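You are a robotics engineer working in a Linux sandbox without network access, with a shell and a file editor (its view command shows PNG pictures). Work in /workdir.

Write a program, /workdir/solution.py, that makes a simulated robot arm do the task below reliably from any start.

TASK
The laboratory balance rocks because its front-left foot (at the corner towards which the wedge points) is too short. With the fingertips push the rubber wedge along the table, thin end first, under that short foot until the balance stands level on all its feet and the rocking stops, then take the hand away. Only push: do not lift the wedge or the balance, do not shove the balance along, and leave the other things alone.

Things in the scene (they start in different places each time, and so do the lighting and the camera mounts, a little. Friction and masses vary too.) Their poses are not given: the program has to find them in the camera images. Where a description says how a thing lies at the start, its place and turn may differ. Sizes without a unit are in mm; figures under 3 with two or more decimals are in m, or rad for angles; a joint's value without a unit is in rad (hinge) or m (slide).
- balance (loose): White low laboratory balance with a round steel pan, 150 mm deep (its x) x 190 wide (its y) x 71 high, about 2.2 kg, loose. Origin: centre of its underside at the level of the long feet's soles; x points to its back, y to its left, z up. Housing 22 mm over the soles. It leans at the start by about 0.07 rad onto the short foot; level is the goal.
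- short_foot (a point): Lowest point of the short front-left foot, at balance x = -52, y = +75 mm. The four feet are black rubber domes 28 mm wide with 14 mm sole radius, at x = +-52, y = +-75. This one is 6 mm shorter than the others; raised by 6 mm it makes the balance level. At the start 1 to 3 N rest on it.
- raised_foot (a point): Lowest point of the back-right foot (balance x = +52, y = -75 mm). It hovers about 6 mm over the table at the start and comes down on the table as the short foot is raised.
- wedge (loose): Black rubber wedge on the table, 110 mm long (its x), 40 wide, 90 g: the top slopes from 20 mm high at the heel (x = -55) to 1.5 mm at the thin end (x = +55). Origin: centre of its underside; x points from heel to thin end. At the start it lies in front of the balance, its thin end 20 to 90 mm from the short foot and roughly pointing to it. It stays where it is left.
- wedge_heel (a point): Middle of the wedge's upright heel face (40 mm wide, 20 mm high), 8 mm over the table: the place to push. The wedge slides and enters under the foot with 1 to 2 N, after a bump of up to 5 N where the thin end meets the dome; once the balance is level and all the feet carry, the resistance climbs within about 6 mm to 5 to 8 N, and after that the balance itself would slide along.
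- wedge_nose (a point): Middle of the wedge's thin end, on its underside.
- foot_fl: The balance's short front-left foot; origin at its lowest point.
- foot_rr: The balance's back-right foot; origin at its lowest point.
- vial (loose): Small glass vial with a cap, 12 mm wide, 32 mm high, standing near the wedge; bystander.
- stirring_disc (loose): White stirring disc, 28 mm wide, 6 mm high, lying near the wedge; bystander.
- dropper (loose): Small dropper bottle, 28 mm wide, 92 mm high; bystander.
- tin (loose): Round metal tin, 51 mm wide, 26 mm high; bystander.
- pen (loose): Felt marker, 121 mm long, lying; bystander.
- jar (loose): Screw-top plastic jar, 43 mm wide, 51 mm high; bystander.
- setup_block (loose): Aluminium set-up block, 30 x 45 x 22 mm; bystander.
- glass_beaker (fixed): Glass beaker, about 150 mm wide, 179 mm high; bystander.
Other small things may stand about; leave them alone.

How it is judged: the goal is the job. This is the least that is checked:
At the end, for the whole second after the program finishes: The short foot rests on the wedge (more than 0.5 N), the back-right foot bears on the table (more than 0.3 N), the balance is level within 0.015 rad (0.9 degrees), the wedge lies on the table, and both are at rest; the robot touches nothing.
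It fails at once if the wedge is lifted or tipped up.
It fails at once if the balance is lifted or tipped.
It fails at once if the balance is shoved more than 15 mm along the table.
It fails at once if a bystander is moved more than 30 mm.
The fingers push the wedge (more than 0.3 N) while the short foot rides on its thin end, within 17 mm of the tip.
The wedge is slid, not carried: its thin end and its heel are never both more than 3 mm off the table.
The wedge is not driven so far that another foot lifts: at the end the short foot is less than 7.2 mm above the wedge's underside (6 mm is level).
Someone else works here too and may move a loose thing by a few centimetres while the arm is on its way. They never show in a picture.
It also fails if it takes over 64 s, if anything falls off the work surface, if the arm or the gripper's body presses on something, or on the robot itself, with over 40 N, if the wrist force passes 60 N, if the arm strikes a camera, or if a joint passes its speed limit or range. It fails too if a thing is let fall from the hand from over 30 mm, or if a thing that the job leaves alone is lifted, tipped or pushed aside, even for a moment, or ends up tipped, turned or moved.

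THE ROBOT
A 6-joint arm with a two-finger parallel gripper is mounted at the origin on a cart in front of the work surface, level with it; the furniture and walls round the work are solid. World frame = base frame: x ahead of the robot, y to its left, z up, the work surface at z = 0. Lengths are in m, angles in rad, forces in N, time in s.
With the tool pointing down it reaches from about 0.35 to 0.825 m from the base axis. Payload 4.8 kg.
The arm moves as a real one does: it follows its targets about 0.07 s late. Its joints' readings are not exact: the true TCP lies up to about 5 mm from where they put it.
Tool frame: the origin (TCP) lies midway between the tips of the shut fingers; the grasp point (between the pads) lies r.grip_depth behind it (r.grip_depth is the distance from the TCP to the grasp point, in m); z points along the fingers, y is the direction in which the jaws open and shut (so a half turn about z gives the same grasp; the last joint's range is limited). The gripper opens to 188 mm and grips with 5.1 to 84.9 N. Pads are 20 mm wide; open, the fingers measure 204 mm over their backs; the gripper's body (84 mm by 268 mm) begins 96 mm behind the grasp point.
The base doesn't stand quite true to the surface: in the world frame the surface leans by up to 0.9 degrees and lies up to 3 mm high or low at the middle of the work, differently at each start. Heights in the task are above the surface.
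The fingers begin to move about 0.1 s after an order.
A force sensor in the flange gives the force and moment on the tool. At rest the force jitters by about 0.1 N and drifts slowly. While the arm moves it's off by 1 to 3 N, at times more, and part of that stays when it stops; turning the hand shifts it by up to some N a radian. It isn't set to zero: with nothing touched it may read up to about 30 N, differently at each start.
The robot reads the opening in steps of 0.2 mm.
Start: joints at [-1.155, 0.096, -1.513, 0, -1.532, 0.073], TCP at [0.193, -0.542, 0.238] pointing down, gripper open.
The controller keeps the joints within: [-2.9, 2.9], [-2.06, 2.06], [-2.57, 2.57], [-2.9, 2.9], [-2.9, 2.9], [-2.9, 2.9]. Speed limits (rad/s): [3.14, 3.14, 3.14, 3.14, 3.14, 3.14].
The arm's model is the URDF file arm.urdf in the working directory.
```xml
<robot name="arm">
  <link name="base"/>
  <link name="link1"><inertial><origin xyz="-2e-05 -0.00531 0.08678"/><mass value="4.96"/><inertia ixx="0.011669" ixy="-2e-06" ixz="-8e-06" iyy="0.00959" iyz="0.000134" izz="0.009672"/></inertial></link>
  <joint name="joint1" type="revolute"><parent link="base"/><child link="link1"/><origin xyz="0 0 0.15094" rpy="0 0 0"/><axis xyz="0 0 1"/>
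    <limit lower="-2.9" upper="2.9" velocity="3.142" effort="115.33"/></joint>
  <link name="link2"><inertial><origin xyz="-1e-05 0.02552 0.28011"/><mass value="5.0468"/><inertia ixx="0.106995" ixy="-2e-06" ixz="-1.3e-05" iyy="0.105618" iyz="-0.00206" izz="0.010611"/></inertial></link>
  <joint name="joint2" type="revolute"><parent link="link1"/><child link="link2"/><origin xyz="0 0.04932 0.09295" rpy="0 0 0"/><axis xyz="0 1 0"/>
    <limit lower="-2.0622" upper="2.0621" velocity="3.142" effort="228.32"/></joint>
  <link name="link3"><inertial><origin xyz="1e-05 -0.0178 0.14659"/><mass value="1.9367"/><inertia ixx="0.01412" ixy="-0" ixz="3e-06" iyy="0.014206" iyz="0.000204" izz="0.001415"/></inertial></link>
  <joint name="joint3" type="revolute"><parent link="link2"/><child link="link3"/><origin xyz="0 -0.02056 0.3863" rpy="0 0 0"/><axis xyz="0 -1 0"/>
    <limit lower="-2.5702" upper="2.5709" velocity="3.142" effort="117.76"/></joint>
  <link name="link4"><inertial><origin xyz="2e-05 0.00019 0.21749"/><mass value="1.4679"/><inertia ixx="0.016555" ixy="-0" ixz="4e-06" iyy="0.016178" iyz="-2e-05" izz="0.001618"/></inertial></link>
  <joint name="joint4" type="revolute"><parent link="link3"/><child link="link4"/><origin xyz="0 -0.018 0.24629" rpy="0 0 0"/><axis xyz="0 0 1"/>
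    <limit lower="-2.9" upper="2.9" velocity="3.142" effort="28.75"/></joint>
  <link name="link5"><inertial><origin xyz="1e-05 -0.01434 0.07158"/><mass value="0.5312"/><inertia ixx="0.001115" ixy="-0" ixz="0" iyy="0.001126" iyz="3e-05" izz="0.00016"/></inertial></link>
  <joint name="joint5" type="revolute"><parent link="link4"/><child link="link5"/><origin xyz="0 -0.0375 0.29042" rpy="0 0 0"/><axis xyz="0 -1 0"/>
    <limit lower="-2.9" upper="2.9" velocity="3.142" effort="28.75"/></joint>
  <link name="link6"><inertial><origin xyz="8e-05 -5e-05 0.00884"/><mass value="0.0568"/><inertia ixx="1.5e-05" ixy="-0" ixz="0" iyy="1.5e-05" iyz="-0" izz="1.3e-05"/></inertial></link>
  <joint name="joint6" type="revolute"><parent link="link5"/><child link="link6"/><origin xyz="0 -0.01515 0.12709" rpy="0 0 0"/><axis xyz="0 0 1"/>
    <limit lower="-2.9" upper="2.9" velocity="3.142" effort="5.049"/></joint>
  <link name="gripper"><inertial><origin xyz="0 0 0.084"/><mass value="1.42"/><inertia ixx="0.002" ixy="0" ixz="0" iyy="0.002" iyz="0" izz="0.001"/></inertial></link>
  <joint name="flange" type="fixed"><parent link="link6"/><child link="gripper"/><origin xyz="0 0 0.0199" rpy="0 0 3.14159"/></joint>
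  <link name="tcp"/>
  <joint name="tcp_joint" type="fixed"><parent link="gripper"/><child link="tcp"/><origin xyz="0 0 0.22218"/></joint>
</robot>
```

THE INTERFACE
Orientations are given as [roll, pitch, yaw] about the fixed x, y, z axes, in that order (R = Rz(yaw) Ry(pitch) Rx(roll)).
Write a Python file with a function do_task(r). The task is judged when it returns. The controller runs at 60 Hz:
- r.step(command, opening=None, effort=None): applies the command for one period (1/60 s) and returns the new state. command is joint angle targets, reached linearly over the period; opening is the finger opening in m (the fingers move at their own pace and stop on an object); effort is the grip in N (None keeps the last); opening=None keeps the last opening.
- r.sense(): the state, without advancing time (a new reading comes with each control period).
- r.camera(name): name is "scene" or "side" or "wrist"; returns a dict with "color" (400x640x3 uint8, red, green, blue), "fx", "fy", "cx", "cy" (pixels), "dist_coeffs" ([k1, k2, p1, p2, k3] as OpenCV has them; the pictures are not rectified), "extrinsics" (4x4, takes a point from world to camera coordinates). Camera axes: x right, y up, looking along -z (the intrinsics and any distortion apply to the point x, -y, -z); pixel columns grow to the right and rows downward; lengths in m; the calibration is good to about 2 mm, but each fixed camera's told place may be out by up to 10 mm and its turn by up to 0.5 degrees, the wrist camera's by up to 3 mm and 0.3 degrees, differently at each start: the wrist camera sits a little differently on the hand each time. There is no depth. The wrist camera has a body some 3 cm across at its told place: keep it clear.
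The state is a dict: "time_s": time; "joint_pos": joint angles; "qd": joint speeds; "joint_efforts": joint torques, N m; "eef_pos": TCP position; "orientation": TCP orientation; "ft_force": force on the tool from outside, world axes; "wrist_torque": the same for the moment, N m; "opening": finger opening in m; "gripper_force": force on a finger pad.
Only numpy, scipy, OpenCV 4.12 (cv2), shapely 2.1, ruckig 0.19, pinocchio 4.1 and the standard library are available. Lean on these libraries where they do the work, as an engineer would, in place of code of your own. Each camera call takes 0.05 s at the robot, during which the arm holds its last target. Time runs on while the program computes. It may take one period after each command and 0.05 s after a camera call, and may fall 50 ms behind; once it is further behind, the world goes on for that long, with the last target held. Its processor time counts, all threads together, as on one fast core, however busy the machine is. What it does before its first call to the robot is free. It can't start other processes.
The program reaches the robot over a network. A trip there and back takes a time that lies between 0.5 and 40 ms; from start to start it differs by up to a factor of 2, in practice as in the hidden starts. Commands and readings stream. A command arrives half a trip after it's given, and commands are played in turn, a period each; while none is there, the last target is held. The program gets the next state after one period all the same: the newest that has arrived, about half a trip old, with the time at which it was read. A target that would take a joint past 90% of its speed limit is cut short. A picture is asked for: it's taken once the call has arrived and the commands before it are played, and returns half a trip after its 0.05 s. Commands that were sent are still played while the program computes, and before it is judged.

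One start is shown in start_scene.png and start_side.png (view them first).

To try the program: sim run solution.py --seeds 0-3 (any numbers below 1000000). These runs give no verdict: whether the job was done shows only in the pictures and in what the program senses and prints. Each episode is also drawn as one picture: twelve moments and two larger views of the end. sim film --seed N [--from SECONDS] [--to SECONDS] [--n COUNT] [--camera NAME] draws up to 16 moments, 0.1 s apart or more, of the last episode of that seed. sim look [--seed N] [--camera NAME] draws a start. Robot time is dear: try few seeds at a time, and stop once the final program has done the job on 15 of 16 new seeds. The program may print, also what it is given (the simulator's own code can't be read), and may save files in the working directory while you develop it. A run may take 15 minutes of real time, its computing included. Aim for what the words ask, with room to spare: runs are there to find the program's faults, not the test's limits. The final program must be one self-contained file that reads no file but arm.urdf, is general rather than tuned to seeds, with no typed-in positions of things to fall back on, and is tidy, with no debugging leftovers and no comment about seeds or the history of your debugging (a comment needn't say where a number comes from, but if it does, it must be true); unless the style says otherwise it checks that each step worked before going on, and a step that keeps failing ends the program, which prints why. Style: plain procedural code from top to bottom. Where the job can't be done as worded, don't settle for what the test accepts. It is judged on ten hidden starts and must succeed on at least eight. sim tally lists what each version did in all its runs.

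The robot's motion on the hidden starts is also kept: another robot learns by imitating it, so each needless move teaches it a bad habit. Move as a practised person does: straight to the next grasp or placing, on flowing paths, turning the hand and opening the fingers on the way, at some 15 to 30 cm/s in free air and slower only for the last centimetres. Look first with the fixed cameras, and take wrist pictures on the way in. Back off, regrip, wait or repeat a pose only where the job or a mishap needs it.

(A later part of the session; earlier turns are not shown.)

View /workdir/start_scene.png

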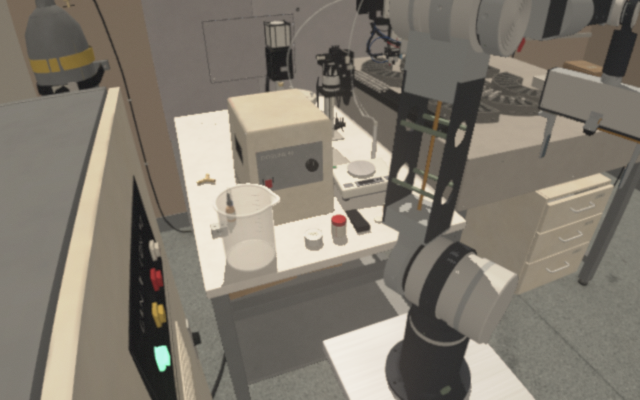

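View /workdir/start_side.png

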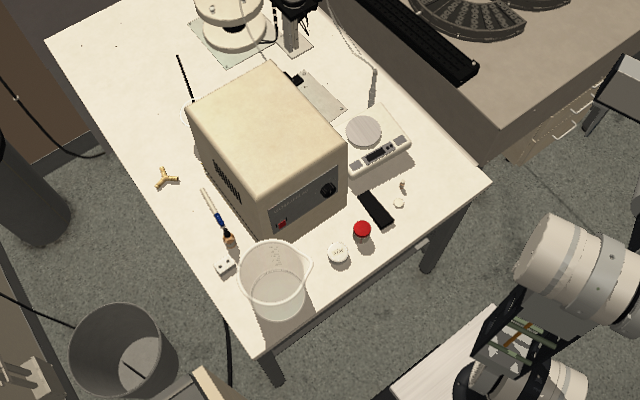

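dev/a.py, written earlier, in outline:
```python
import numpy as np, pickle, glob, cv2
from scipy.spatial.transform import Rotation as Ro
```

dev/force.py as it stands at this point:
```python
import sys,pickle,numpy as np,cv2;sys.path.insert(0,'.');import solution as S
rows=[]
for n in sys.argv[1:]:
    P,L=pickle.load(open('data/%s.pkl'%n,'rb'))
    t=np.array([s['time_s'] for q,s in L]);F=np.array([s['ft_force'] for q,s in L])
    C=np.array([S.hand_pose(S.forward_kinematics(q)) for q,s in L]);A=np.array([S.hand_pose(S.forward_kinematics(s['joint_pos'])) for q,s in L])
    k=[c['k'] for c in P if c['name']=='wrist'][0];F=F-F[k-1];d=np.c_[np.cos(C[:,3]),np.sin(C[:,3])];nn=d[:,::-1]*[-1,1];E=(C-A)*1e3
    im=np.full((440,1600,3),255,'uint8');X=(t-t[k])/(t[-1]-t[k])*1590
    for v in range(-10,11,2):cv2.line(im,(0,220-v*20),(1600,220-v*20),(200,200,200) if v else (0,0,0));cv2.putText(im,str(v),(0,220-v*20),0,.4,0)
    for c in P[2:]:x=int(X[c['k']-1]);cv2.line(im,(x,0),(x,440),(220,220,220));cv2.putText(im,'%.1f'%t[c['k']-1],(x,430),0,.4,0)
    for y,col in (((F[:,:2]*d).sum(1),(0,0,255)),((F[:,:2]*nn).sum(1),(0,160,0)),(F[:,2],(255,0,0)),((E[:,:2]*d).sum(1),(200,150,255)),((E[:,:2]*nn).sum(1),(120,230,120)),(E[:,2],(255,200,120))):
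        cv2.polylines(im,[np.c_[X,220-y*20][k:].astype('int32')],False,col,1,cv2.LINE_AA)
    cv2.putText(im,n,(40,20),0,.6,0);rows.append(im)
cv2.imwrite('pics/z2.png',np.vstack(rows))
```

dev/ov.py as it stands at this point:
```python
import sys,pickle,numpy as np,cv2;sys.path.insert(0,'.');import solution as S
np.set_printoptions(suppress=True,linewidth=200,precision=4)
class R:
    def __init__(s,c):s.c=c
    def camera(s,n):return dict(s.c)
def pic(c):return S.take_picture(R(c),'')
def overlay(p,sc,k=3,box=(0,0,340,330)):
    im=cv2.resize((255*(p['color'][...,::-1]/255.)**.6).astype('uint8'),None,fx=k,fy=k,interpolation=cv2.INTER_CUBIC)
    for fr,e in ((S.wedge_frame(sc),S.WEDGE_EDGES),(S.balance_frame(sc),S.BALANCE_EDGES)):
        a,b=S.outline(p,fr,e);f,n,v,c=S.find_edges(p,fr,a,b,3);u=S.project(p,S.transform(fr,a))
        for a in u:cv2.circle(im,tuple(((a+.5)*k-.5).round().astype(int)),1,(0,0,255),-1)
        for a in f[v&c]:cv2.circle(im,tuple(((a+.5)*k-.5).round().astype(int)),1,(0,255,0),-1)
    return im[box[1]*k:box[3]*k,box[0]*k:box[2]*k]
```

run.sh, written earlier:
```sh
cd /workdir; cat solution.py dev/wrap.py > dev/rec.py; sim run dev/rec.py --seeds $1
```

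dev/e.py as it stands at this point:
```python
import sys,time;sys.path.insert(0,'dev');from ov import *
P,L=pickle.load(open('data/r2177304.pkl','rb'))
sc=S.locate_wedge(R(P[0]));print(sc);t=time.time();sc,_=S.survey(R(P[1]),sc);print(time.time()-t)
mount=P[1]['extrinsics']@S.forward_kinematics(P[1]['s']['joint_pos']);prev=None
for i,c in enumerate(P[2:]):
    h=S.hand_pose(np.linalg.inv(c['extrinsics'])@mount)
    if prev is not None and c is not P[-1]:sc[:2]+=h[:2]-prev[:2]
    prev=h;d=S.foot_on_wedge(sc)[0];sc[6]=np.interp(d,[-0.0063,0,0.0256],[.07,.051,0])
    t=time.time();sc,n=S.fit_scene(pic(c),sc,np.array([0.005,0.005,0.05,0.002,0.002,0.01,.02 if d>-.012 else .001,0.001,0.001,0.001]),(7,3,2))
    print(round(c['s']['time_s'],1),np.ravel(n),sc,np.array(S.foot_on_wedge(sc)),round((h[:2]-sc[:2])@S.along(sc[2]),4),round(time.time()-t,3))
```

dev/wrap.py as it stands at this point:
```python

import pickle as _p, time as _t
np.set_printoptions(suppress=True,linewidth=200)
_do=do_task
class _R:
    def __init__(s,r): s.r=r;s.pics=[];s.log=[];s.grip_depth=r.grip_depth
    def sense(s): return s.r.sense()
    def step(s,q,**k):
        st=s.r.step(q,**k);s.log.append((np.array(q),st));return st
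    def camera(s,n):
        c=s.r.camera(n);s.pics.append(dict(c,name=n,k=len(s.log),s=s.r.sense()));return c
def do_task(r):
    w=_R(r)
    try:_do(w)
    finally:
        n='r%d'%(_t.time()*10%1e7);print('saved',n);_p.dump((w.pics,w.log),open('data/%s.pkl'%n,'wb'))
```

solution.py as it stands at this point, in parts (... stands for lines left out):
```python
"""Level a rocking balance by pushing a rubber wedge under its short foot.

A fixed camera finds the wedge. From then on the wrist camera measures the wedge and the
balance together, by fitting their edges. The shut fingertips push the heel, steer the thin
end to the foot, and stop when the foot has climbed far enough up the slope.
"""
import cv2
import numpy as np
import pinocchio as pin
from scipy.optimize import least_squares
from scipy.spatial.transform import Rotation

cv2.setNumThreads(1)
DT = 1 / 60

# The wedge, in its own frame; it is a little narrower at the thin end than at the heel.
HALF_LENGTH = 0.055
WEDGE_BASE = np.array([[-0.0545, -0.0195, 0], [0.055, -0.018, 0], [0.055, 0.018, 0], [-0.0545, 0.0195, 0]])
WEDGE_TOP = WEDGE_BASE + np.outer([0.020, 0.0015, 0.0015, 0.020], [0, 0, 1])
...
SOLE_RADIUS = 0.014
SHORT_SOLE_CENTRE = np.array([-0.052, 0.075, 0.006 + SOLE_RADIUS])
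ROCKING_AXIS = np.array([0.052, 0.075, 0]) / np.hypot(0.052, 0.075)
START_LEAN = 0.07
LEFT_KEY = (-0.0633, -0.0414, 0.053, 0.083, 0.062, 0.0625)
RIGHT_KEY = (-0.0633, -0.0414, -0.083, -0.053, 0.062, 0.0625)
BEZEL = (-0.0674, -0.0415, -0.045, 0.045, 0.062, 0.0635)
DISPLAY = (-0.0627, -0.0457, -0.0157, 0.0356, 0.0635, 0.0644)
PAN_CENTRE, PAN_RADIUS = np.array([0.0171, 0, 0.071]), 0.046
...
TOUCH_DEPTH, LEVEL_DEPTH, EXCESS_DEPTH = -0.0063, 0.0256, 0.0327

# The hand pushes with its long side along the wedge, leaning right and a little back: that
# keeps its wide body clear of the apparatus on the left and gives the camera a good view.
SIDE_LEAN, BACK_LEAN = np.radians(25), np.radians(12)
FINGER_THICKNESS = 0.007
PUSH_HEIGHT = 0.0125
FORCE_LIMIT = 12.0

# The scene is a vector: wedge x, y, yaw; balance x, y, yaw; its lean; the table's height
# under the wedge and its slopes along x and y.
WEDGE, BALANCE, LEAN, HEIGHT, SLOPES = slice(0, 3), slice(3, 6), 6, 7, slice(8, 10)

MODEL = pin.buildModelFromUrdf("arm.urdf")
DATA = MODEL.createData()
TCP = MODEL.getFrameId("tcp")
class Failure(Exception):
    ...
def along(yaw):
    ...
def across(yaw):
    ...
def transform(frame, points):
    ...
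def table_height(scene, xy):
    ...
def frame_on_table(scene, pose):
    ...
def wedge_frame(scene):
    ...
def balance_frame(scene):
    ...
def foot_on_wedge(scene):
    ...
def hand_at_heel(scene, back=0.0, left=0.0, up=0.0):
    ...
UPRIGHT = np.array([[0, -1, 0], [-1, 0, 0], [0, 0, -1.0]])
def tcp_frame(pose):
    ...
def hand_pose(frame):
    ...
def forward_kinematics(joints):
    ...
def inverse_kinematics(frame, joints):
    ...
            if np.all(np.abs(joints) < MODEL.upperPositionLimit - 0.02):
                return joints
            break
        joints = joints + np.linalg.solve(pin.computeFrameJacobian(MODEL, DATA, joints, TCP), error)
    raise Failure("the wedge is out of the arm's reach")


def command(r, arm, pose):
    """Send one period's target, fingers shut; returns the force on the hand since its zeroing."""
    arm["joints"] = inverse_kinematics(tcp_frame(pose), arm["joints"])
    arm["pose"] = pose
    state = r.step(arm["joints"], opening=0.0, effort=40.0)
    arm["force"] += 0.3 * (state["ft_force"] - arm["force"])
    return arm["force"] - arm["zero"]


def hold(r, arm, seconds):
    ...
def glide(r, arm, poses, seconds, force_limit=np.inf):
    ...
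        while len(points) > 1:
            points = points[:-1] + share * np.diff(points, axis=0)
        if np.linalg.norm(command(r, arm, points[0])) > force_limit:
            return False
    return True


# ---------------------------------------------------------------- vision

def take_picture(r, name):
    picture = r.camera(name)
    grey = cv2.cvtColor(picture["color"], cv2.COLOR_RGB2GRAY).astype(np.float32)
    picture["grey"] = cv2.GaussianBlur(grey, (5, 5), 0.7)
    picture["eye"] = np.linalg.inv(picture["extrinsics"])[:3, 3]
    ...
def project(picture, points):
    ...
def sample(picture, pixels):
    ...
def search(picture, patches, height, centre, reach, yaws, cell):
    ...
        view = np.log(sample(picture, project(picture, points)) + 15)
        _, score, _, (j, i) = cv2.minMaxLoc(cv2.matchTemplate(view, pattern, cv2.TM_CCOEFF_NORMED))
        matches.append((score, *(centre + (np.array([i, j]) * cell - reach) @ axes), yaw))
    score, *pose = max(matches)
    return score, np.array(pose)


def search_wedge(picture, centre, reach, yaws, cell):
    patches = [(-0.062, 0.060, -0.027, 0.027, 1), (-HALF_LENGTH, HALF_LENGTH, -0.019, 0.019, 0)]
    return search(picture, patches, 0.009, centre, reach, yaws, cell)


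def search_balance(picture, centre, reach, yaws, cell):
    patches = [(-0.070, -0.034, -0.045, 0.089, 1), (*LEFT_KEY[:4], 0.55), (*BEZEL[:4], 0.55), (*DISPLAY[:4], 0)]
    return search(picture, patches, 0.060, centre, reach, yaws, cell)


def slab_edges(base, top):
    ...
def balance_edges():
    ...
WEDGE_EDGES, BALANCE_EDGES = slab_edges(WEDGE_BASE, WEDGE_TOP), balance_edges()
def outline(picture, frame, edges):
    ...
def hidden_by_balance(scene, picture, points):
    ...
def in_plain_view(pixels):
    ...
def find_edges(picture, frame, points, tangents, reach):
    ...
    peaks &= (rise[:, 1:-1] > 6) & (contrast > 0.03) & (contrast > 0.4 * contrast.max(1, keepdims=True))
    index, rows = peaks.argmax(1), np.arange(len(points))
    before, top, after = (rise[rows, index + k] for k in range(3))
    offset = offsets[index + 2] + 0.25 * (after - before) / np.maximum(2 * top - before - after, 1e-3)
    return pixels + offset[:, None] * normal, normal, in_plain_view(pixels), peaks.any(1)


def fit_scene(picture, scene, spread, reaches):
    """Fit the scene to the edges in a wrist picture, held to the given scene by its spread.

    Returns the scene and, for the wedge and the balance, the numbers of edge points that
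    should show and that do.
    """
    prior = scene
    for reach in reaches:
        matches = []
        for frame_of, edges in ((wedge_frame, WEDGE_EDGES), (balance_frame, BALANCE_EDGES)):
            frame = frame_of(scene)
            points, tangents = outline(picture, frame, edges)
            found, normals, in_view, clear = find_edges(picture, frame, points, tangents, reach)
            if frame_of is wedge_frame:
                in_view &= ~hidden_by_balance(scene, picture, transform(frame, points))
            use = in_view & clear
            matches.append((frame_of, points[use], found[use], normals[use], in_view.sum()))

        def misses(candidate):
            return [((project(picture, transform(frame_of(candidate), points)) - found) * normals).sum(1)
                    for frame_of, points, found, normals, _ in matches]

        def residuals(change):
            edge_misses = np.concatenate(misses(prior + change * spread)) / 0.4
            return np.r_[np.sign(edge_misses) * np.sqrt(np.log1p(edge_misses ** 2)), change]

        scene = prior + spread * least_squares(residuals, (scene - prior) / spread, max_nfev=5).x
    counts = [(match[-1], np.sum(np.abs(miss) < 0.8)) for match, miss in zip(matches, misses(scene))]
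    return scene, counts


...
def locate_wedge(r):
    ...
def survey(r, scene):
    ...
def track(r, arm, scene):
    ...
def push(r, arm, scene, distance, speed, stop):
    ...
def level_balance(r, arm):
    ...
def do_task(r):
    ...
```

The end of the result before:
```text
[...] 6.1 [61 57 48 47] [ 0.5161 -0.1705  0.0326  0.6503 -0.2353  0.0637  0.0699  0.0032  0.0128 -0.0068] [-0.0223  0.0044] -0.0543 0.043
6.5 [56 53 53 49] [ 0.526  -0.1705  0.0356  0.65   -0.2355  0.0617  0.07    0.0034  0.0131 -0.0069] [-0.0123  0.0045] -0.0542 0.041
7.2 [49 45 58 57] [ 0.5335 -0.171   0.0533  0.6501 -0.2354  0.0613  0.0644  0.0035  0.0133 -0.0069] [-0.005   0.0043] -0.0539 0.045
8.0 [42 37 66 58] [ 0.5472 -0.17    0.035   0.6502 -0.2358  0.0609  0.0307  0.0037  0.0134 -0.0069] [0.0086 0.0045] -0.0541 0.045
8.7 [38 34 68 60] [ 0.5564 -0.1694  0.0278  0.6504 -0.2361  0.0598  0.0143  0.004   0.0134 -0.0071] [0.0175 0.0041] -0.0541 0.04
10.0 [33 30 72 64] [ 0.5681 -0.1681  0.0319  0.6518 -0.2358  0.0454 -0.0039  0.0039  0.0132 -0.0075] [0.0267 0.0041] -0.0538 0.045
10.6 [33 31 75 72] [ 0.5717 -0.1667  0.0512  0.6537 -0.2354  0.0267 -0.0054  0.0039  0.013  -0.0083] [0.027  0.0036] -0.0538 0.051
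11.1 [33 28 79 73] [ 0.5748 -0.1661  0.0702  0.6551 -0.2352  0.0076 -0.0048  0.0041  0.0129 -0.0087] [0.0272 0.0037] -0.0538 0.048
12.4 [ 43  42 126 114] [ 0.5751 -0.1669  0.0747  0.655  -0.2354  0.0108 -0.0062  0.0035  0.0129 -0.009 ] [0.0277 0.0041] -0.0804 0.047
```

```bash
cd /workdir; python3 - <<'E'
s=open('solution.py').read()
def between(a,b,new):
    global s
    i=s.index(a);j=s.index(b,i) if b else len(s);s=s[:i]+new+s[j:]
s=s.replace("from scipy.optimize import least_squares","from scipy.optimize import approx_fprime")
s=s.replace("end to the foot, and stop when the foot has climbed far enough up the slope.","end to the foot, and stop when the resistance climbs, which shows that all four feet carry.")
s=s.replace('''FORCE_LIMIT = 12.0
''','''FORCE_LIMIT = 11.0
FIRM_RISE = 2.3  # rise in resistance at which all four feet carry
''')
between("def search_wedge","def search_balance",'''def search_wedge(picture, centre, reach, yaws, cell, front):
    """Find the wedge by its outline from the heel up to x = front."""
    patches = [(-0.064, front, -0.029, 0.029, 1), (-HALF_LENGTH, HALF_LENGTH, -0.02, 0.02, 0)]
    return search(picture, patches, 0.009, centre, reach, yaws, cell)


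''')
between("def fit_scene",None,'''def edge_misses(scene, picture, matches):
    """Per thing, how many pixels each of its model edge points lies off the edge found for it."""
    return [((project(picture, transform(frame_of(scene), points)) - found) * normals).sum(1)
            for frame_of, points, found, normals in matches]


def fit_scene(picture, prior, spread):
    """Fit the scene to the edges in a wrist picture, held to the prior scene by its spread.

    Returns the scene and, for the wedge and the balance, the numbers of edge points that
    should show and that do.
    """
    scene = prior
    for reach in (8, 4, 2):
        matches, expected = [], []
        for frame_of, edges in ((wedge_frame, WEDGE_EDGES), (balance_frame, BALANCE_EDGES)):
            frame = frame_of(scene)
            points, tangents = outline(picture, frame, edges)
            found, normals, in_view, clear = find_edges(picture, frame, points, tangents, reach)
            if frame_of is wedge_frame:
                in_view &= ~hidden_by_balance(scene, picture, transform(frame, points))
            use = in_view & clear
            matches.append((frame_of, points[use], found[use], normals[use]))
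            expected.append(in_view.sum())
        misses = np.concatenate(edge_misses(scene, picture, matches))
        if len(misses) < 10:
            return prior, np.array(expected), np.zeros(2)
        jacobian = spread * approx_fprime(scene, lambda s: np.concatenate(edge_misses(s, picture, matches)))
        misses -= jacobian @ ((scene - prior) / spread)
        change = (scene - prior) / spread
        for tolerance in np.geomspace(reach, reach / 5, 5):
            weighted = jacobian.T / (0.25 + (misses + jacobian @ change) ** 2 * 0.25 / tolerance ** 2)
            change = -np.linalg.solve(weighted @ jacobian + np.eye(len(scene)), weighted @ misses)
        scene = prior + spread * change
    shown = [np.sum(np.abs(miss) < 0.9) for miss in edge_misses(scene, picture, matches)]
    return scene, np.array(expected), np.array(shown)


# ---------------------------------------------------------------- the job

def locate_wedge(r):
    """A first, rough scene from a fixed camera. The heel is the end nearer the robot."""
    for name in ("side", "scene"):
        score, wedge = search_wedge(take_picture(r, name), np.array([0.58, 0]), 0.3,
                                    np.radians(np.arange(-60, 61, 5)), 0.004, front=0.06)
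        if score > 0.7:
            return np.r_[wedge, 0, 0, 0, START_LEAN, 0, 0, 0]
    raise Failure("neither fixed camera shows the wedge")


def expected_lean(scene):
    depth, aside = foot_on_wedge(scene)
    if abs(aside) > 0.025:
        return START_LEAN
    return np.interp(depth, [TOUCH_DEPTH, 0, LEVEL_DEPTH], [START_LEAN, 0.05, 0])


def lean_spread(scene):
    return 0.02 if foot_on_wedge(scene)[0] > TOUCH_DEPTH - 0.005 else 0.001


def survey(r, arm, scene):
    """With the hand at rest above the heel, find the wedge and the balance wherever they now are."""
    picture = take_picture(r, "wrist")
    arm["mount"] = picture["extrinsics"] @ forward_kinematics(r.sense()["joint_pos"])
    arm["zero"] = arm["force"].copy()
    scene = scene.copy()
    _, scene[WEDGE] = search_wedge(picture, scene[:2], 0.06, scene[2] + np.radians(np.arange(-24, 25, 4)),
                                   0.003, front=0.025)
    ahead = scene[:2] + 0.14 * along(scene[2]) - 0.075 * across(scene[2])
    _, rough = search_balance(picture, ahead, 0.09, scene[2] + np.radians(np.arange(-35, 36, 5)), 0.003)
    _, scene[BALANCE] = search_balance(picture, rough[:2], 0.009, rough[2] + np.radians(np.arange(-4, 5)), 0.0012)
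    scene[LEAN] = expected_lean(scene)
    # The search finds where the display is; the lean has carried it away from the feet.
    display = np.r_[np.mean(DISPLAY[:2]), np.mean(DISPLAY[2:4]), DISPLAY[5]]
    scene[3:5] += (transform(frame_on_table(scene, scene[BALANCE]), display)
                   - transform(balance_frame(scene), display))[:2]
    spread = np.array([0.01, 0.01, 0.1, 0.01, 0.01, 0.1, lean_spread(scene), 0.004, 0.01, 0.01])
    scene, expected, shown = fit_scene(picture, scene, spread)
    print("survey", expected, shown, scene.round(4), np.round(foot_on_wedge(scene), 4))  # DEV
    for name, should, does in zip(("wedge", "balance"), expected, shown):
        if does < max(20, 0.6 * should):
            raise Failure(f"the wrist camera cannot make out the {name}")
    return scene


def track(r, arm, scene, pushing):
    """Correct the predicted scene by a wrist picture."""
    picture = take_picture(r, "wrist")
    seen_from = hand_pose(np.linalg.inv(picture["extrinsics"]) @ arm["mount"])
    lag = (arm["pose"] - seen_from)[:2] * pushing
    scene = scene.copy()
    scene[:2] -= lag
    spread = np.array([0.005, 0.005, 0.05, 0.002, 0.002, 0.01, lean_spread(scene), 0.001, 0.001, 0.001])
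    scene, expected, shown = fit_scene(picture, scene, spread)
    hand = seen_from[:2] - scene[:2]  # DEV
    print("track", round(r.sense()["time_s"], 2), expected, shown, scene.round(4), np.round(foot_on_wedge(scene), 4), np.round([hand @ along(scene[2]), hand @ across(scene[2]), seen_from[3] - scene[2]], 4))  # DEV
    for name, should, does in zip(("wedge", "balance"), expected, shown):
        if should >= 15 and does < 0.55 * should:
            raise Failure(f"the {name} is not where it should be")
    scene[:2] += lag
    return scene


def approach(r, arm, scene):
    """Come down behind the heel and up to it, off-centre if the wedge has to turn."""
    left = np.clip(-0.6 * foot_on_wedge(scene)[1], -0.008, 0.008)
    glide(r, arm, [hand_at_heel(scene, 0.025, left, 0.04), hand_at_heel(scene, 0.025, left, -0.004),
                   hand_at_heel(scene, 0.002, left)], 1.3, guarded=True)
    return track(r, arm, scene, pushing=False)


def push_step(r, arm, scene, speed):
    """Push for one period, steering the thin end to the foot.

    Moves the scene's wedge on with the hand and returns the resistance.
    """
    arm["speed"] += np.clip(speed - arm["speed"], -0.15 * DT, 0.15 * DT)
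    step = arm["speed"] * DT
    hand = arm["pose"][:2] - scene[:2]
    back, left = -HALF_LENGTH - hand @ along(scene[2]), hand @ across(scene[2])
    skew = (arm["pose"][3] - scene[2]) * (1 - step / 0.03)
    depth, aside = foot_on_wedge(scene)
    bearing = aside / max(-depth, 0.02) if depth < TOUCH_DEPTH else 0.0
    nose_drift, heel_drift = np.clip(bearing, -0.35, 0.35), np.clip(-0.8 * bearing, -0.45, 0.45)
    shift = step * (along(scene[2]) + (nose_drift + heel_drift) / 2 * across(scene[2]))
    scene[HEIGHT] += scene[SLOPES] @ shift
    scene[:2] += shift
    scene[2] += step * (nose_drift - heel_drift) / (2 * HALF_LENGTH)
    scene[LEAN] = expected_lean(scene)
    pose = hand_at_heel(scene, back, left)
    pose[2] = arm["pose"][2] + scene[SLOPES] @ (pose[:2] - arm["pose"][:2])
    pose[3] += skew
    return -command(r, arm, pose, guarded=True)[:2] @ along(scene[2])


def push_under_foot(r, arm, scene):
    """Push until the foot rides on the slope, with a look every few centimetres."""
    balance_place = scene[3:5].copy()
    arm["speed"] = 0.0
    for _ in range(16):
        depth, aside = foot_on_wedge(scene)
        if depth > 0.005:
            return scene
        stretch = 0.014 if abs(aside) > 0.006 and depth < TOUCH_DEPTH else 0.03
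        goal = depth + stretch if depth + stretch < -0.012 else 0.010
        while (depth := foot_on_wedge(scene)[0]) < goal:
            push_step(r, arm, scene, 0.045 if depth < -0.016 else 0.02)
        scene = track(r, arm, scene, pushing=True)
        if np.linalg.norm(scene[3:5] - balance_place) > 0.005:
            raise Failure("the wedge pushes the balance along")
    raise Failure("the wedge does not get under the foot")


def push_until_firm(r, arm, scene):
    """Push on until the resistance climbs well above what it was while one foot hung free."""
    light = [1.5]
    while (depth := foot_on_wedge(scene)[0]) < EXCESS_DEPTH:
        resistance = push_step(r, arm, scene, 0.02 if depth < 0.018 else 0.012)
        if depth < 0.020:
            light.append(resistance)
        elif resistance > max(np.median(light), 1.0) + FIRM_RISE:
            break
    print("firm", np.median(light), resistance, depth)  # DEV
    scene[:2] -= 0.002 * along(scene[2])  # the arm gives a little under the load
    return scene


def withdraw(r, arm):
    """Straight back from the heel, then up to where the wrist camera sees both things."""
    clear = arm["pose"].copy()
    clear[:2] -= 0.025 * along(clear[3])
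    above = clear.copy()
    above[:3] = *(clear[:2] - 0.03 * across(clear[3])), 0.09
    glide(r, arm, [clear, above], 0.9)


def check_level(r, arm, scene):
    scene = track(r, arm, scene, pushing=False)
    depth, aside = foot_on_wedge(scene)
    if scene[LEAN] > 0.009 or depth < LEVEL_DEPTH - 0.005 or abs(aside) > 0.018:
        raise Failure(f"the balance still leans by {scene[LEAN]:.3f} rad")
    return scene


def do_task(r):
    state = r.sense()
    arm = {"joints": state["joint_pos"], "pose": hand_pose(forward_kinematics(state["joint_pos"])),
           "force": state["ft_force"].copy(), "zero": state["ft_force"], "speed": 0.0}
    try:
        scene = locate_wedge(r)
        glide(r, arm, [hand_at_heel(scene, left=-0.04, up=0.10)], 2.2)
    except Failure as failure:
        print(f"Stopped: {failure}.")
        return
    for attempt in range(4):
        try:
            hold(r, arm, 0.1)
            scene = survey(r, arm, scene)
            scene = approach(r, arm, scene)
            scene = push_under_foot(r, arm, scene)
            scene = push_until_firm(r, arm, scene)
            withdraw(r, arm)
            scene = check_level(r, arm, scene)
            print(f"Done: the balance leans by {scene[LEAN]:.3f} rad.")
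            return
        except Failure as failure:
            print(f"Attempt {attempt + 1}: {failure}.")
            if arm["pose"][2] < 0.08:
                withdraw(r, arm)
    print("Stopped: every attempt failed.")
''')
between("def command(","# ---------------------------------------------------------------- vision",'''def command(r, arm, pose, guarded=False):
    """Send one period's target, fingers shut; returns the smoothed force on the hand."""
    arm["joints"] = inverse_kinematics(tcp_frame(pose), arm["joints"])
    arm["pose"] = pose
    state = r.step(arm["joints"], opening=0.0, effort=40.0)
    arm["force"] += 0.3 * (state["ft_force"] - arm["force"])
    force = arm["force"] - arm["zero"]
    if guarded and np.linalg.norm(force) > FORCE_LIMIT:
        raise Failure("the hand has run into something")
    return force


def hold(r, arm, seconds):
    for _ in range(round(seconds / DT)):
        command(r, arm, arm["pose"])


def glide(r, arm, poses, seconds, guarded=False):
    """Follow the Bezier curve from here over the poses, from rest to rest."""
    count = round(seconds / DT)
    curve = BPoly(np.array([arm["pose"], *poses])[:, None], [0, 1])
    for t in np.arange(1, count + 1) / count:
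        command(r, arm, curve(t ** 3 * (10 - 15 * t + 6 * t * t)), guarded)


''')
s=s.replace("from scipy.optimize","from scipy.interpolate import BPoly\nfrom scipy.optimize")
open('solution.py','w').write(s)
E
python3 - <<'E'
s=open('/workdir/dev/e.py').read()
s=s.replace("sc,_=S.survey(R(P[1]),sc)","R.sense=lambda s:s.c['s'];sc=S.survey(R(P[1]),{'force':np.zeros(3)},sc)").replace("sc,n=S.fit","sc,*n=S.fit").replace(",(7,3,2))",")")
open('/workdir/dev/e.py','w').write(s)
E
python3 dev/e.py
sed -i "s/    try:_do(w)/    try:_do(w);w.camera('side')/" dev/wrap.py
```

```text
[ 0.4654 -0.1586  0.0873  0.      0.      0.      0.07    0.      0.      0.    ]
survey [ 73 121] [ 72 120] [ 0.4694 -0.1718  0.0543  0.6492 -0.237   0.0589  0.0695  0.0021  0.0111 -0.008 ] [-0.0683  0.0001]
0.07221794128417969
4.0 [60 17 59 17] [ 0.4696 -0.171   0.0539  0.6494 -0.2358  0.0566  0.0699  0.0027  0.0114 -0.0079] [-0.0685  0.0007] -0.0562 0.013
4.5 [60 24 59 24] [ 0.4763 -0.1711  0.0355  0.6499 -0.2357  0.0574  0.0698  0.0026  0.0117 -0.0079] [-0.0622  0.0034] -0.0543 0.013
4.9 [60 33 58 33] [ 0.4858 -0.1711  0.0314  0.65   -0.2355  0.0627  0.0699  0.0029  0.0121 -0.0078] [-0.0525  0.004 ] -0.054 0.015
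5.3 [60 41 58 41] [ 0.4958 -0.171   0.0309  0.65   -0.2356  0.0671  0.0698  0.0032  0.0124 -0.0077] [-0.0421  0.004 ] -0.054 0.017
5.7 [61 42 59 42] [ 0.506  -0.1706  0.0313  0.6505 -0.2352  0.0657  0.0699  0.0031  0.0125 -0.0077] [-0.0324  0.0042] -0.0542 0.015
6.1 [61 48 59 46] [ 0.5162 -0.1705  0.0323  0.6502 -0.2354  0.0631  0.0699  0.0032  0.0127 -0.0075] [-0.0223  0.0044] -0.0543 0.015
6.5 [56 53 54 52] [ 0.5259 -0.1705  0.0356  0.6498 -0.2357  0.0607  0.07    0.0035  0.013  -0.0075] [-0.0123  0.0044] -0.0542 0.015
7.2 [49 58 46 58] [ 0.5335 -0.171   0.0535  0.6499 -0.2356  0.0597  0.0637  0.0035  0.0131 -0.0075] [-0.005   0.0041] -0.0539 0.015
8.0 [42 66 40 60] [ 0.5471 -0.1702  0.0362  0.6501 -0.236   0.0601  0.0311  0.0038  0.0132 -0.0076] [0.0086 0.0044] -0.054 0.016
8.7 [38 68 34 62] [ 0.5564 -0.1693  0.0277  0.6503 -0.2362  0.059   0.013   0.004   0.0131 -0.0077] [0.0176 0.004 ] -0.0541 0.015
10.0 [33 72 32 68] [ 0.5681 -0.168   0.0321  0.6518 -0.2358  0.0448 -0.0048  0.0039  0.0128 -0.008 ] [0.0267 0.004 ] -0.0538 0.014
10.6 [33 75 32 73] [ 0.5717 -0.1667  0.0523  0.6536 -0.2354  0.0261 -0.0056  0.0039  0.0127 -0.0086] [0.027  0.0035] -0.0539 0.019
11.1 [32 79 27 77] [ 0.5748 -0.1661  0.0707  0.6551 -0.2352  0.0075 -0.0048  0.0041  0.0126 -0.0088] [0.0272 0.0036] -0.0539 0.016
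12.4 [ 43 126  43 119] [ 0.5751 -0.1669  0.0738  0.655  -0.2354  0.0107 -0.0058  0.0035  0.0126 -0.009 ] [0.0277 0.0041] -0.0804 0.014
```

```bash
cd /workdir; sh dev/run.sh 35,20,8,13 | tee out.txt; python3 dev/force.py $(grep saved out.txt | awk '{print $2}')
```

View /workdir/pics/z2.png

```text
seed 35: ran (12.1 s, 0.08 s of it while the program computed)
  peaks (forces smoothed over 0.04 s; joint_speed as a share of its limit): {'wrist_N': 10.92, 'joint_speed': 0.23}
  printed:
    survey [ 73 121] [ 65 117] [ 0.5144 -0.1075  0.0319  0.6568 -0.1953  0.1346  0.0697 -0.0006 -0.0015 -0.0022] [-0.0249 -0.0228]
    track 3.88 [65 32] [55 32] [ 0.5141 -0.1065  0.0281  0.6568 -0.1939  0.1383  0.0696 -0.     -0.001  -0.0022] [-0.025  -0.0224] [-0.0572  0.0071  0.0041]
    Attempt 1: the hand has run into something.
    survey [ 58 114] [ 52 107] [ 0.5412 -0.1094 -0.1551  0.6574 -0.1951  0.1371  0.0455 -0.001   0.0034 -0.0056] [-0.0014 -0.0097]
    track 7.72 [50 47] [42 46] [ 0.5406 -0.1091 -0.1607  0.6572 -0.1944  0.1413  0.0495 -0.      0.0036 -0.0057] [-0.0015 -0.0093] [-0.057   0.0053  0.0063]
    track 8.44 [47 49] [41 47] [ 0.5452 -0.1091 -0.1882  0.6572 -0.1943  0.144   0.0393 -0.0001  0.0038 -0.0058] [ 0.0028 -0.0086] [-0.0547  0.0051  0.0321]
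    firm 6.304749001644527 8.751373111451786 0.027885304825059798
    track 10.72 [ 45 133] [ 41 120] [ 0.568  -0.1158 -0.1992  0.6583 -0.1953  0.1373 -0.0038 -0.001   0.0038 -0.0055] [ 0.0246 -0.0063] [-0.076  -0.0257  0.0253]
    Done: the balance leans by -0.004 rad.
    saved r2181853
seed 20: ran (9.34 s, 0.08 s of it while the program computed)
  peaks (forces smoothed over 0.04 s; joint_speed as a share of its limit): {'wrist_N': 6.25, 'joint_speed': 0.27}
  printed:
    survey [ 71 121] [ 71 104] [ 0.5007 -0.0934 -0.2414  0.6291 -0.2156 -0.0954  0.0697  0.0028  0.0157 -0.0101] [-0.0361 -0.0212]
    track 3.88 [65 22] [65 22] [ 0.5012 -0.0925 -0.2408  0.6299 -0.2148 -0.0998  0.0698  0.0029  0.0161 -0.0104] [-0.0368 -0.0209] [-0.0575  0.007  -0.0001]
    track 4.44 [65 34] [65 31] [ 0.5115 -0.0964 -0.3432  0.6306 -0.2146 -0.0972  0.0701  0.0032  0.0163 -0.0109] [-0.0278 -0.011 ] [-0.055   0.0074  0.0027]
    track 5.96 [47 51] [47 46] [ 0.5442 -0.1118 -0.5232  0.6321 -0.2145 -0.0881  0.0347  0.0039  0.0165 -0.0113] [0.0068 0.0011] [-0.0544  0.0071  0.0595]
    firm 1.2305381532393753 3.6385849771000265 0.024821652834399178
    track 7.97 [ 46 127] [ 44 102] [ 0.5576 -0.121  -0.5176  0.6306 -0.2156 -0.0923 -0.0006  0.0043  0.0166 -0.0115] [0.0235 0.0008] [-0.0745 -0.0241  0.0226]
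    Done: the balance leans by -0.001 rad.
    saved r2181811
seed 8: ran (9.82 s, 0.13 s of it while the program computed)
  peaks (forces smoothed over 0.04 s; joint_speed as a share of its limit): {'wrist_N': 7.41, 'joint_speed': 0.22}
  printed:
    survey [ 66 126] [ 66 112] [ 0.5196 -0.0696  0.0683  0.6984 -0.1355  0.0366  0.0695 -0.0006  0.0039 -0.0033] [-0.069  -0.0011]
    track 3.92 [62 17] [60 17] [ 0.5203 -0.0693  0.0746  0.6986 -0.1348  0.0374  0.0695  0.0005  0.0038 -0.0034] [-0.0686 -0.0015] [-0.0582  0.0011 -0.0063]
    track 4.8 [62 42] [60 42] [ 0.5465 -0.0678  0.0613  0.6999 -0.1338  0.0444  0.07    0.0004  0.0035 -0.0036] [-0.0431  0.0008] [-0.0562  0.0009  0.0024]
    track 6.62 [44 71] [40 71] [ 0.5978 -0.0652  0.0653  0.6998 -0.1341  0.0391  0.0302  0.0004  0.0034 -0.0036] [0.0079 0.0011] [-0.0559  0.001   0.0045]
    firm 3.2192052636334534 5.633402014996702 0.023470987234208984
    track 8.47 [ 45 131] [ 45 113] [ 0.6123 -0.0652  0.065   0.6989 -0.1354  0.0375  0.0002  0.0003  0.0035 -0.0039] [0.0232 0.0008] [-0.0787 -0.0278  0.0003]
    Done: the balance leans by 0.000 rad.
    saved r2181871
seed 13: ran (9.51 s, 0.08 s of it while the program computed)
  peaks (forces smoothed over 0.04 s; joint_speed as a share of its limit): {'wrist_N': 5.7, 'joint_speed': 0.16}
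  printed:
    survey [ 73 130] [ 73 112] [ 0.4976 -0.1322  0.1775  0.6473 -0.1663  0.0332  0.0696 -0.0008 -0.0015 -0.0011] [-0.0455  0.0219]
    track 3.88 [59 48] [59 43] [ 0.4985 -0.1304  0.1734  0.6487 -0.1643  0.0337  0.0696 -0.0002 -0.0011 -0.0016] [-0.046   0.0224] [-0.0587 -0.0092  0.004 ]
    track 4.44 [57 64] [57 63] [ 0.5073 -0.1278  0.2616  0.6487 -0.1639  0.0358  0.07   -0.0004 -0.0009 -0.0019] [-0.0382  0.0135] [-0.0537 -0.0112 -0.0007]
    track 4.84 [56 87] [56 85] [ 0.5197 -0.1252  0.3663  0.6478 -0.1651  0.0355  0.0696  0.0001 -0.0008 -0.0018] [-0.0253  0.0048] [-0.0533 -0.0106 -0.027 ]
    track 6.22 [ 34 104] [34 98] [ 0.5479 -0.1115  0.4134  0.6478 -0.1659  0.0345  0.0313  0.0004 -0.0009 -0.0021] [ 0.006  -0.0009] [-0.0507 -0.0101 -0.022 ]
    firm 2.629302565900722 4.998374376221321 0.0227823631797894
    track 8.12 [ 38 137] [ 38 117] [ 0.564  -0.1044  0.4312  0.6478 -0.1665  0.0325 -0.0026 -0.001  -0.0009 -0.0025] [ 0.0237 -0.0021] [-0.0772 -0.038  -0.0322]
    Done: the balance leans by -0.003 rad.
    saved r2181835
seed 8 drawn, picture: /workdir/pics/film_7_8.png
seed 13 drawn, picture: /workdir/pics/film_7_13.png
seed 20 drawn, picture: /workdir/pics/film_7_20.png
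seed 35 drawn, picture: /workdir/pics/film_7_35.png
4 run
```

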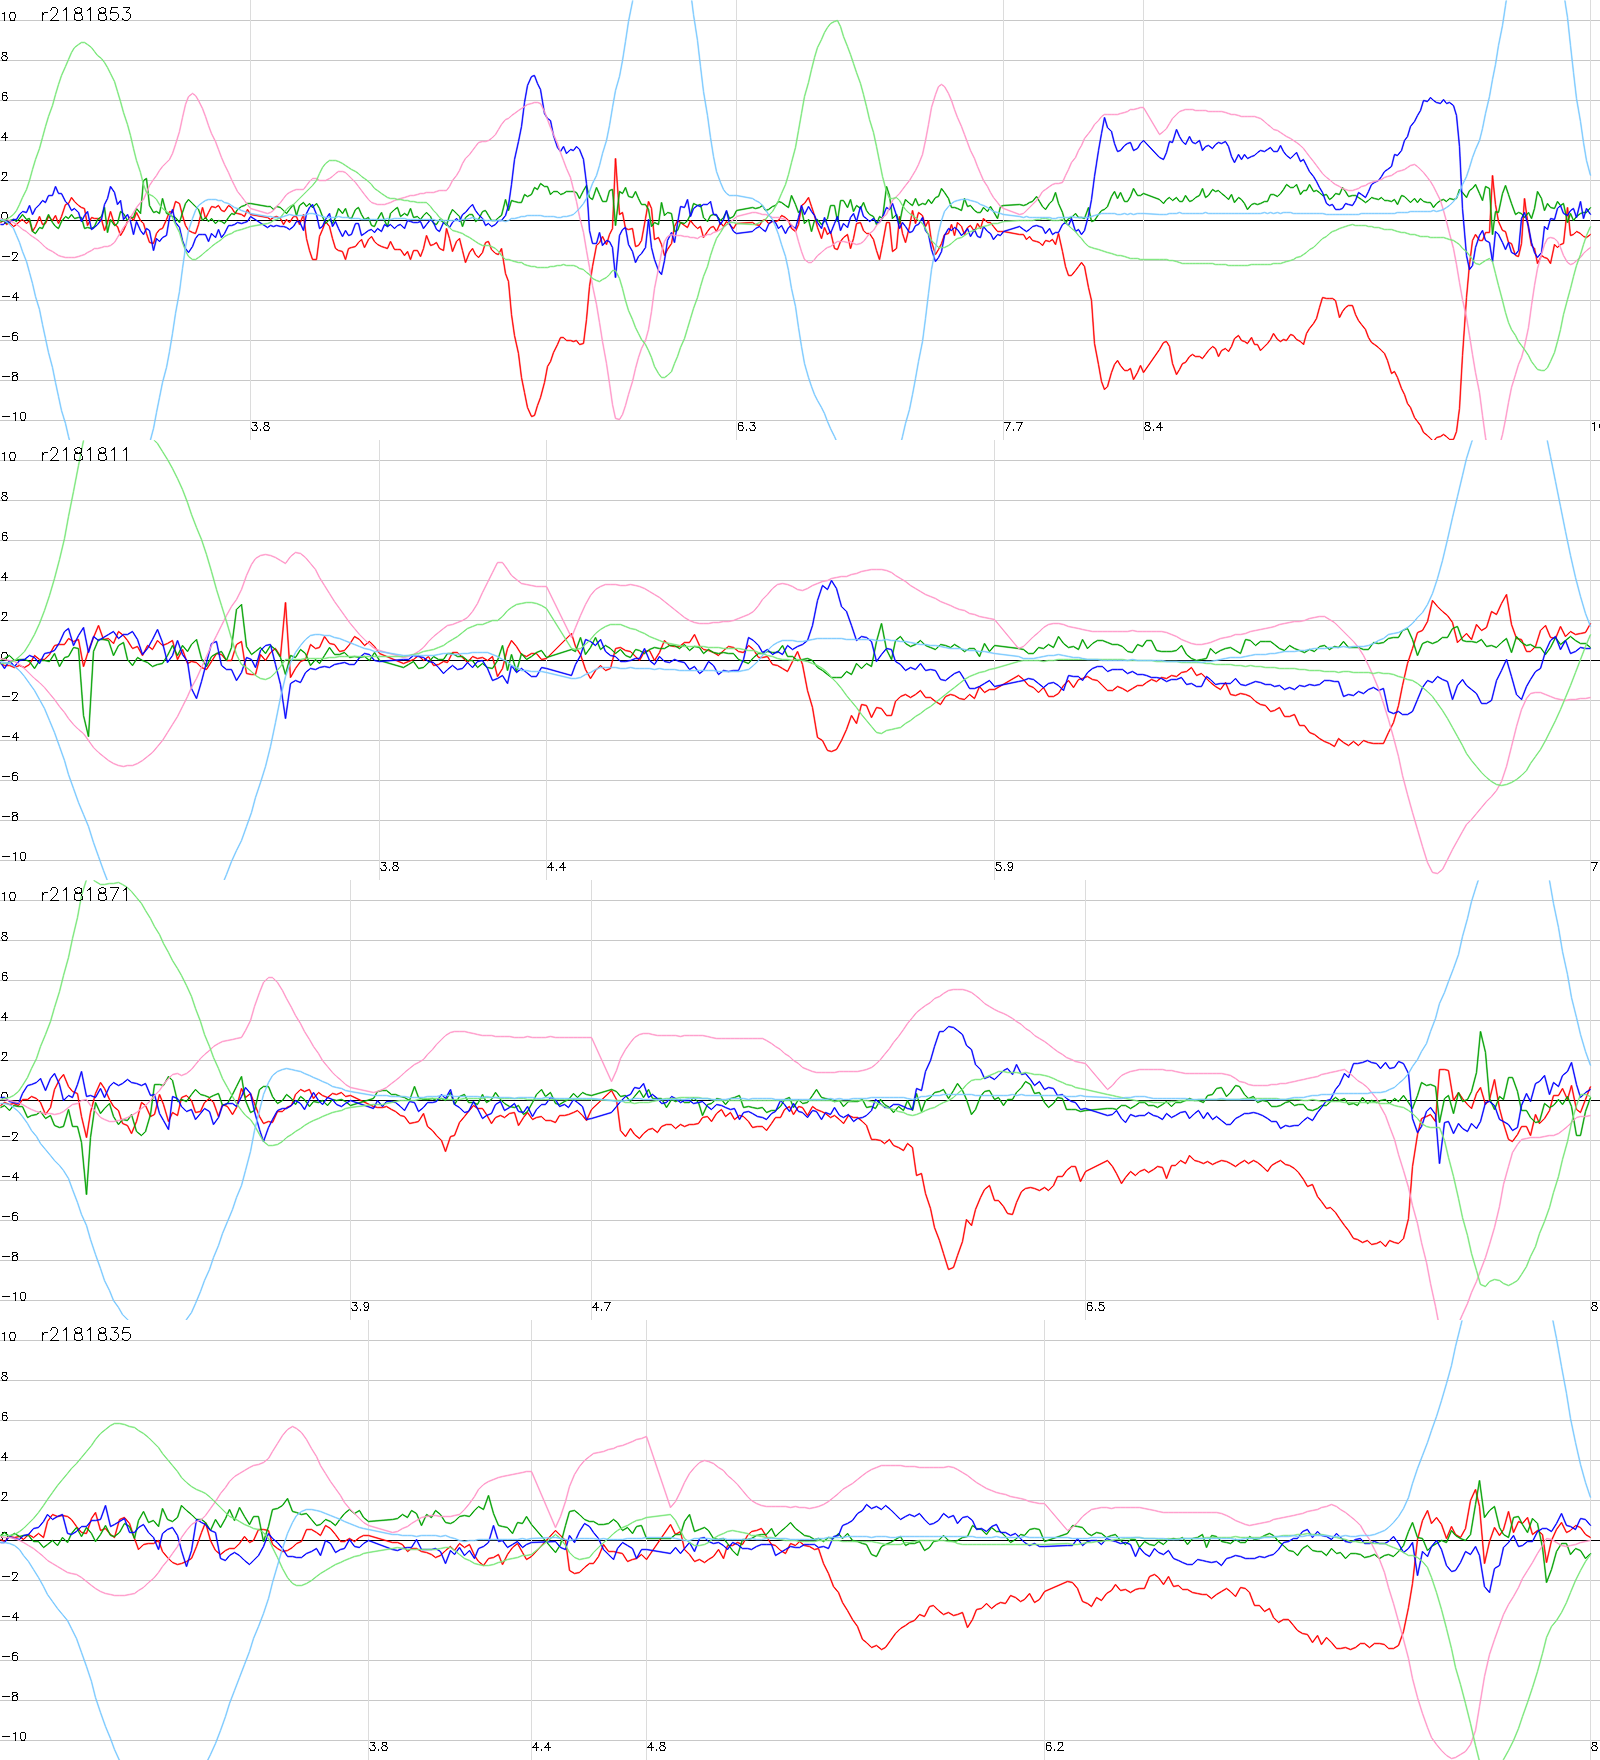

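```bash
cd /workdir; cat > dev/ba.py <<'E'
import sys;sys.path.insert(0,'dev');from ov import *
T=[]
X,Y=np.meshgrid(np.arange(.78,.36,-.0013),np.arange(.12,-.36,-.0013),indexing='ij');G=np.dstack([X,Y,0*X])
for n in sys.argv[1:]:
    P,L=pickle.load(open('data/%s.pkl'%n,'rb'));uv=S.project(P[0],G).astype('f');print(n,S.locate_wedge(R(P[0]))[:3])
    a,b=[cv2.remap(c['color'][...,::-1].copy(),uv,None,cv2.INTER_CUBIC) for c in (P[0],P[-1])]
    T.append(np.vstack([a,b,cv2.addWeighted(a,.5,b,.5,0)]))
cv2.imwrite('pics/z.png',np.hstack(T))
E
python3 dev/ba.py $(grep saved out.txt | awk '{print $2}')
```

View /workdir/pics/z.png

View /workdir/pics/film_7_8.png

```text
r2181853 [ 0.504 -0.104  0.   ]
r2181811 [ 0.5061 -0.0966 -0.1745]
r2181871 [ 0.5113 -0.0863  0.0873]
r2181835 [ 0.491  -0.1315  0.2618]
```

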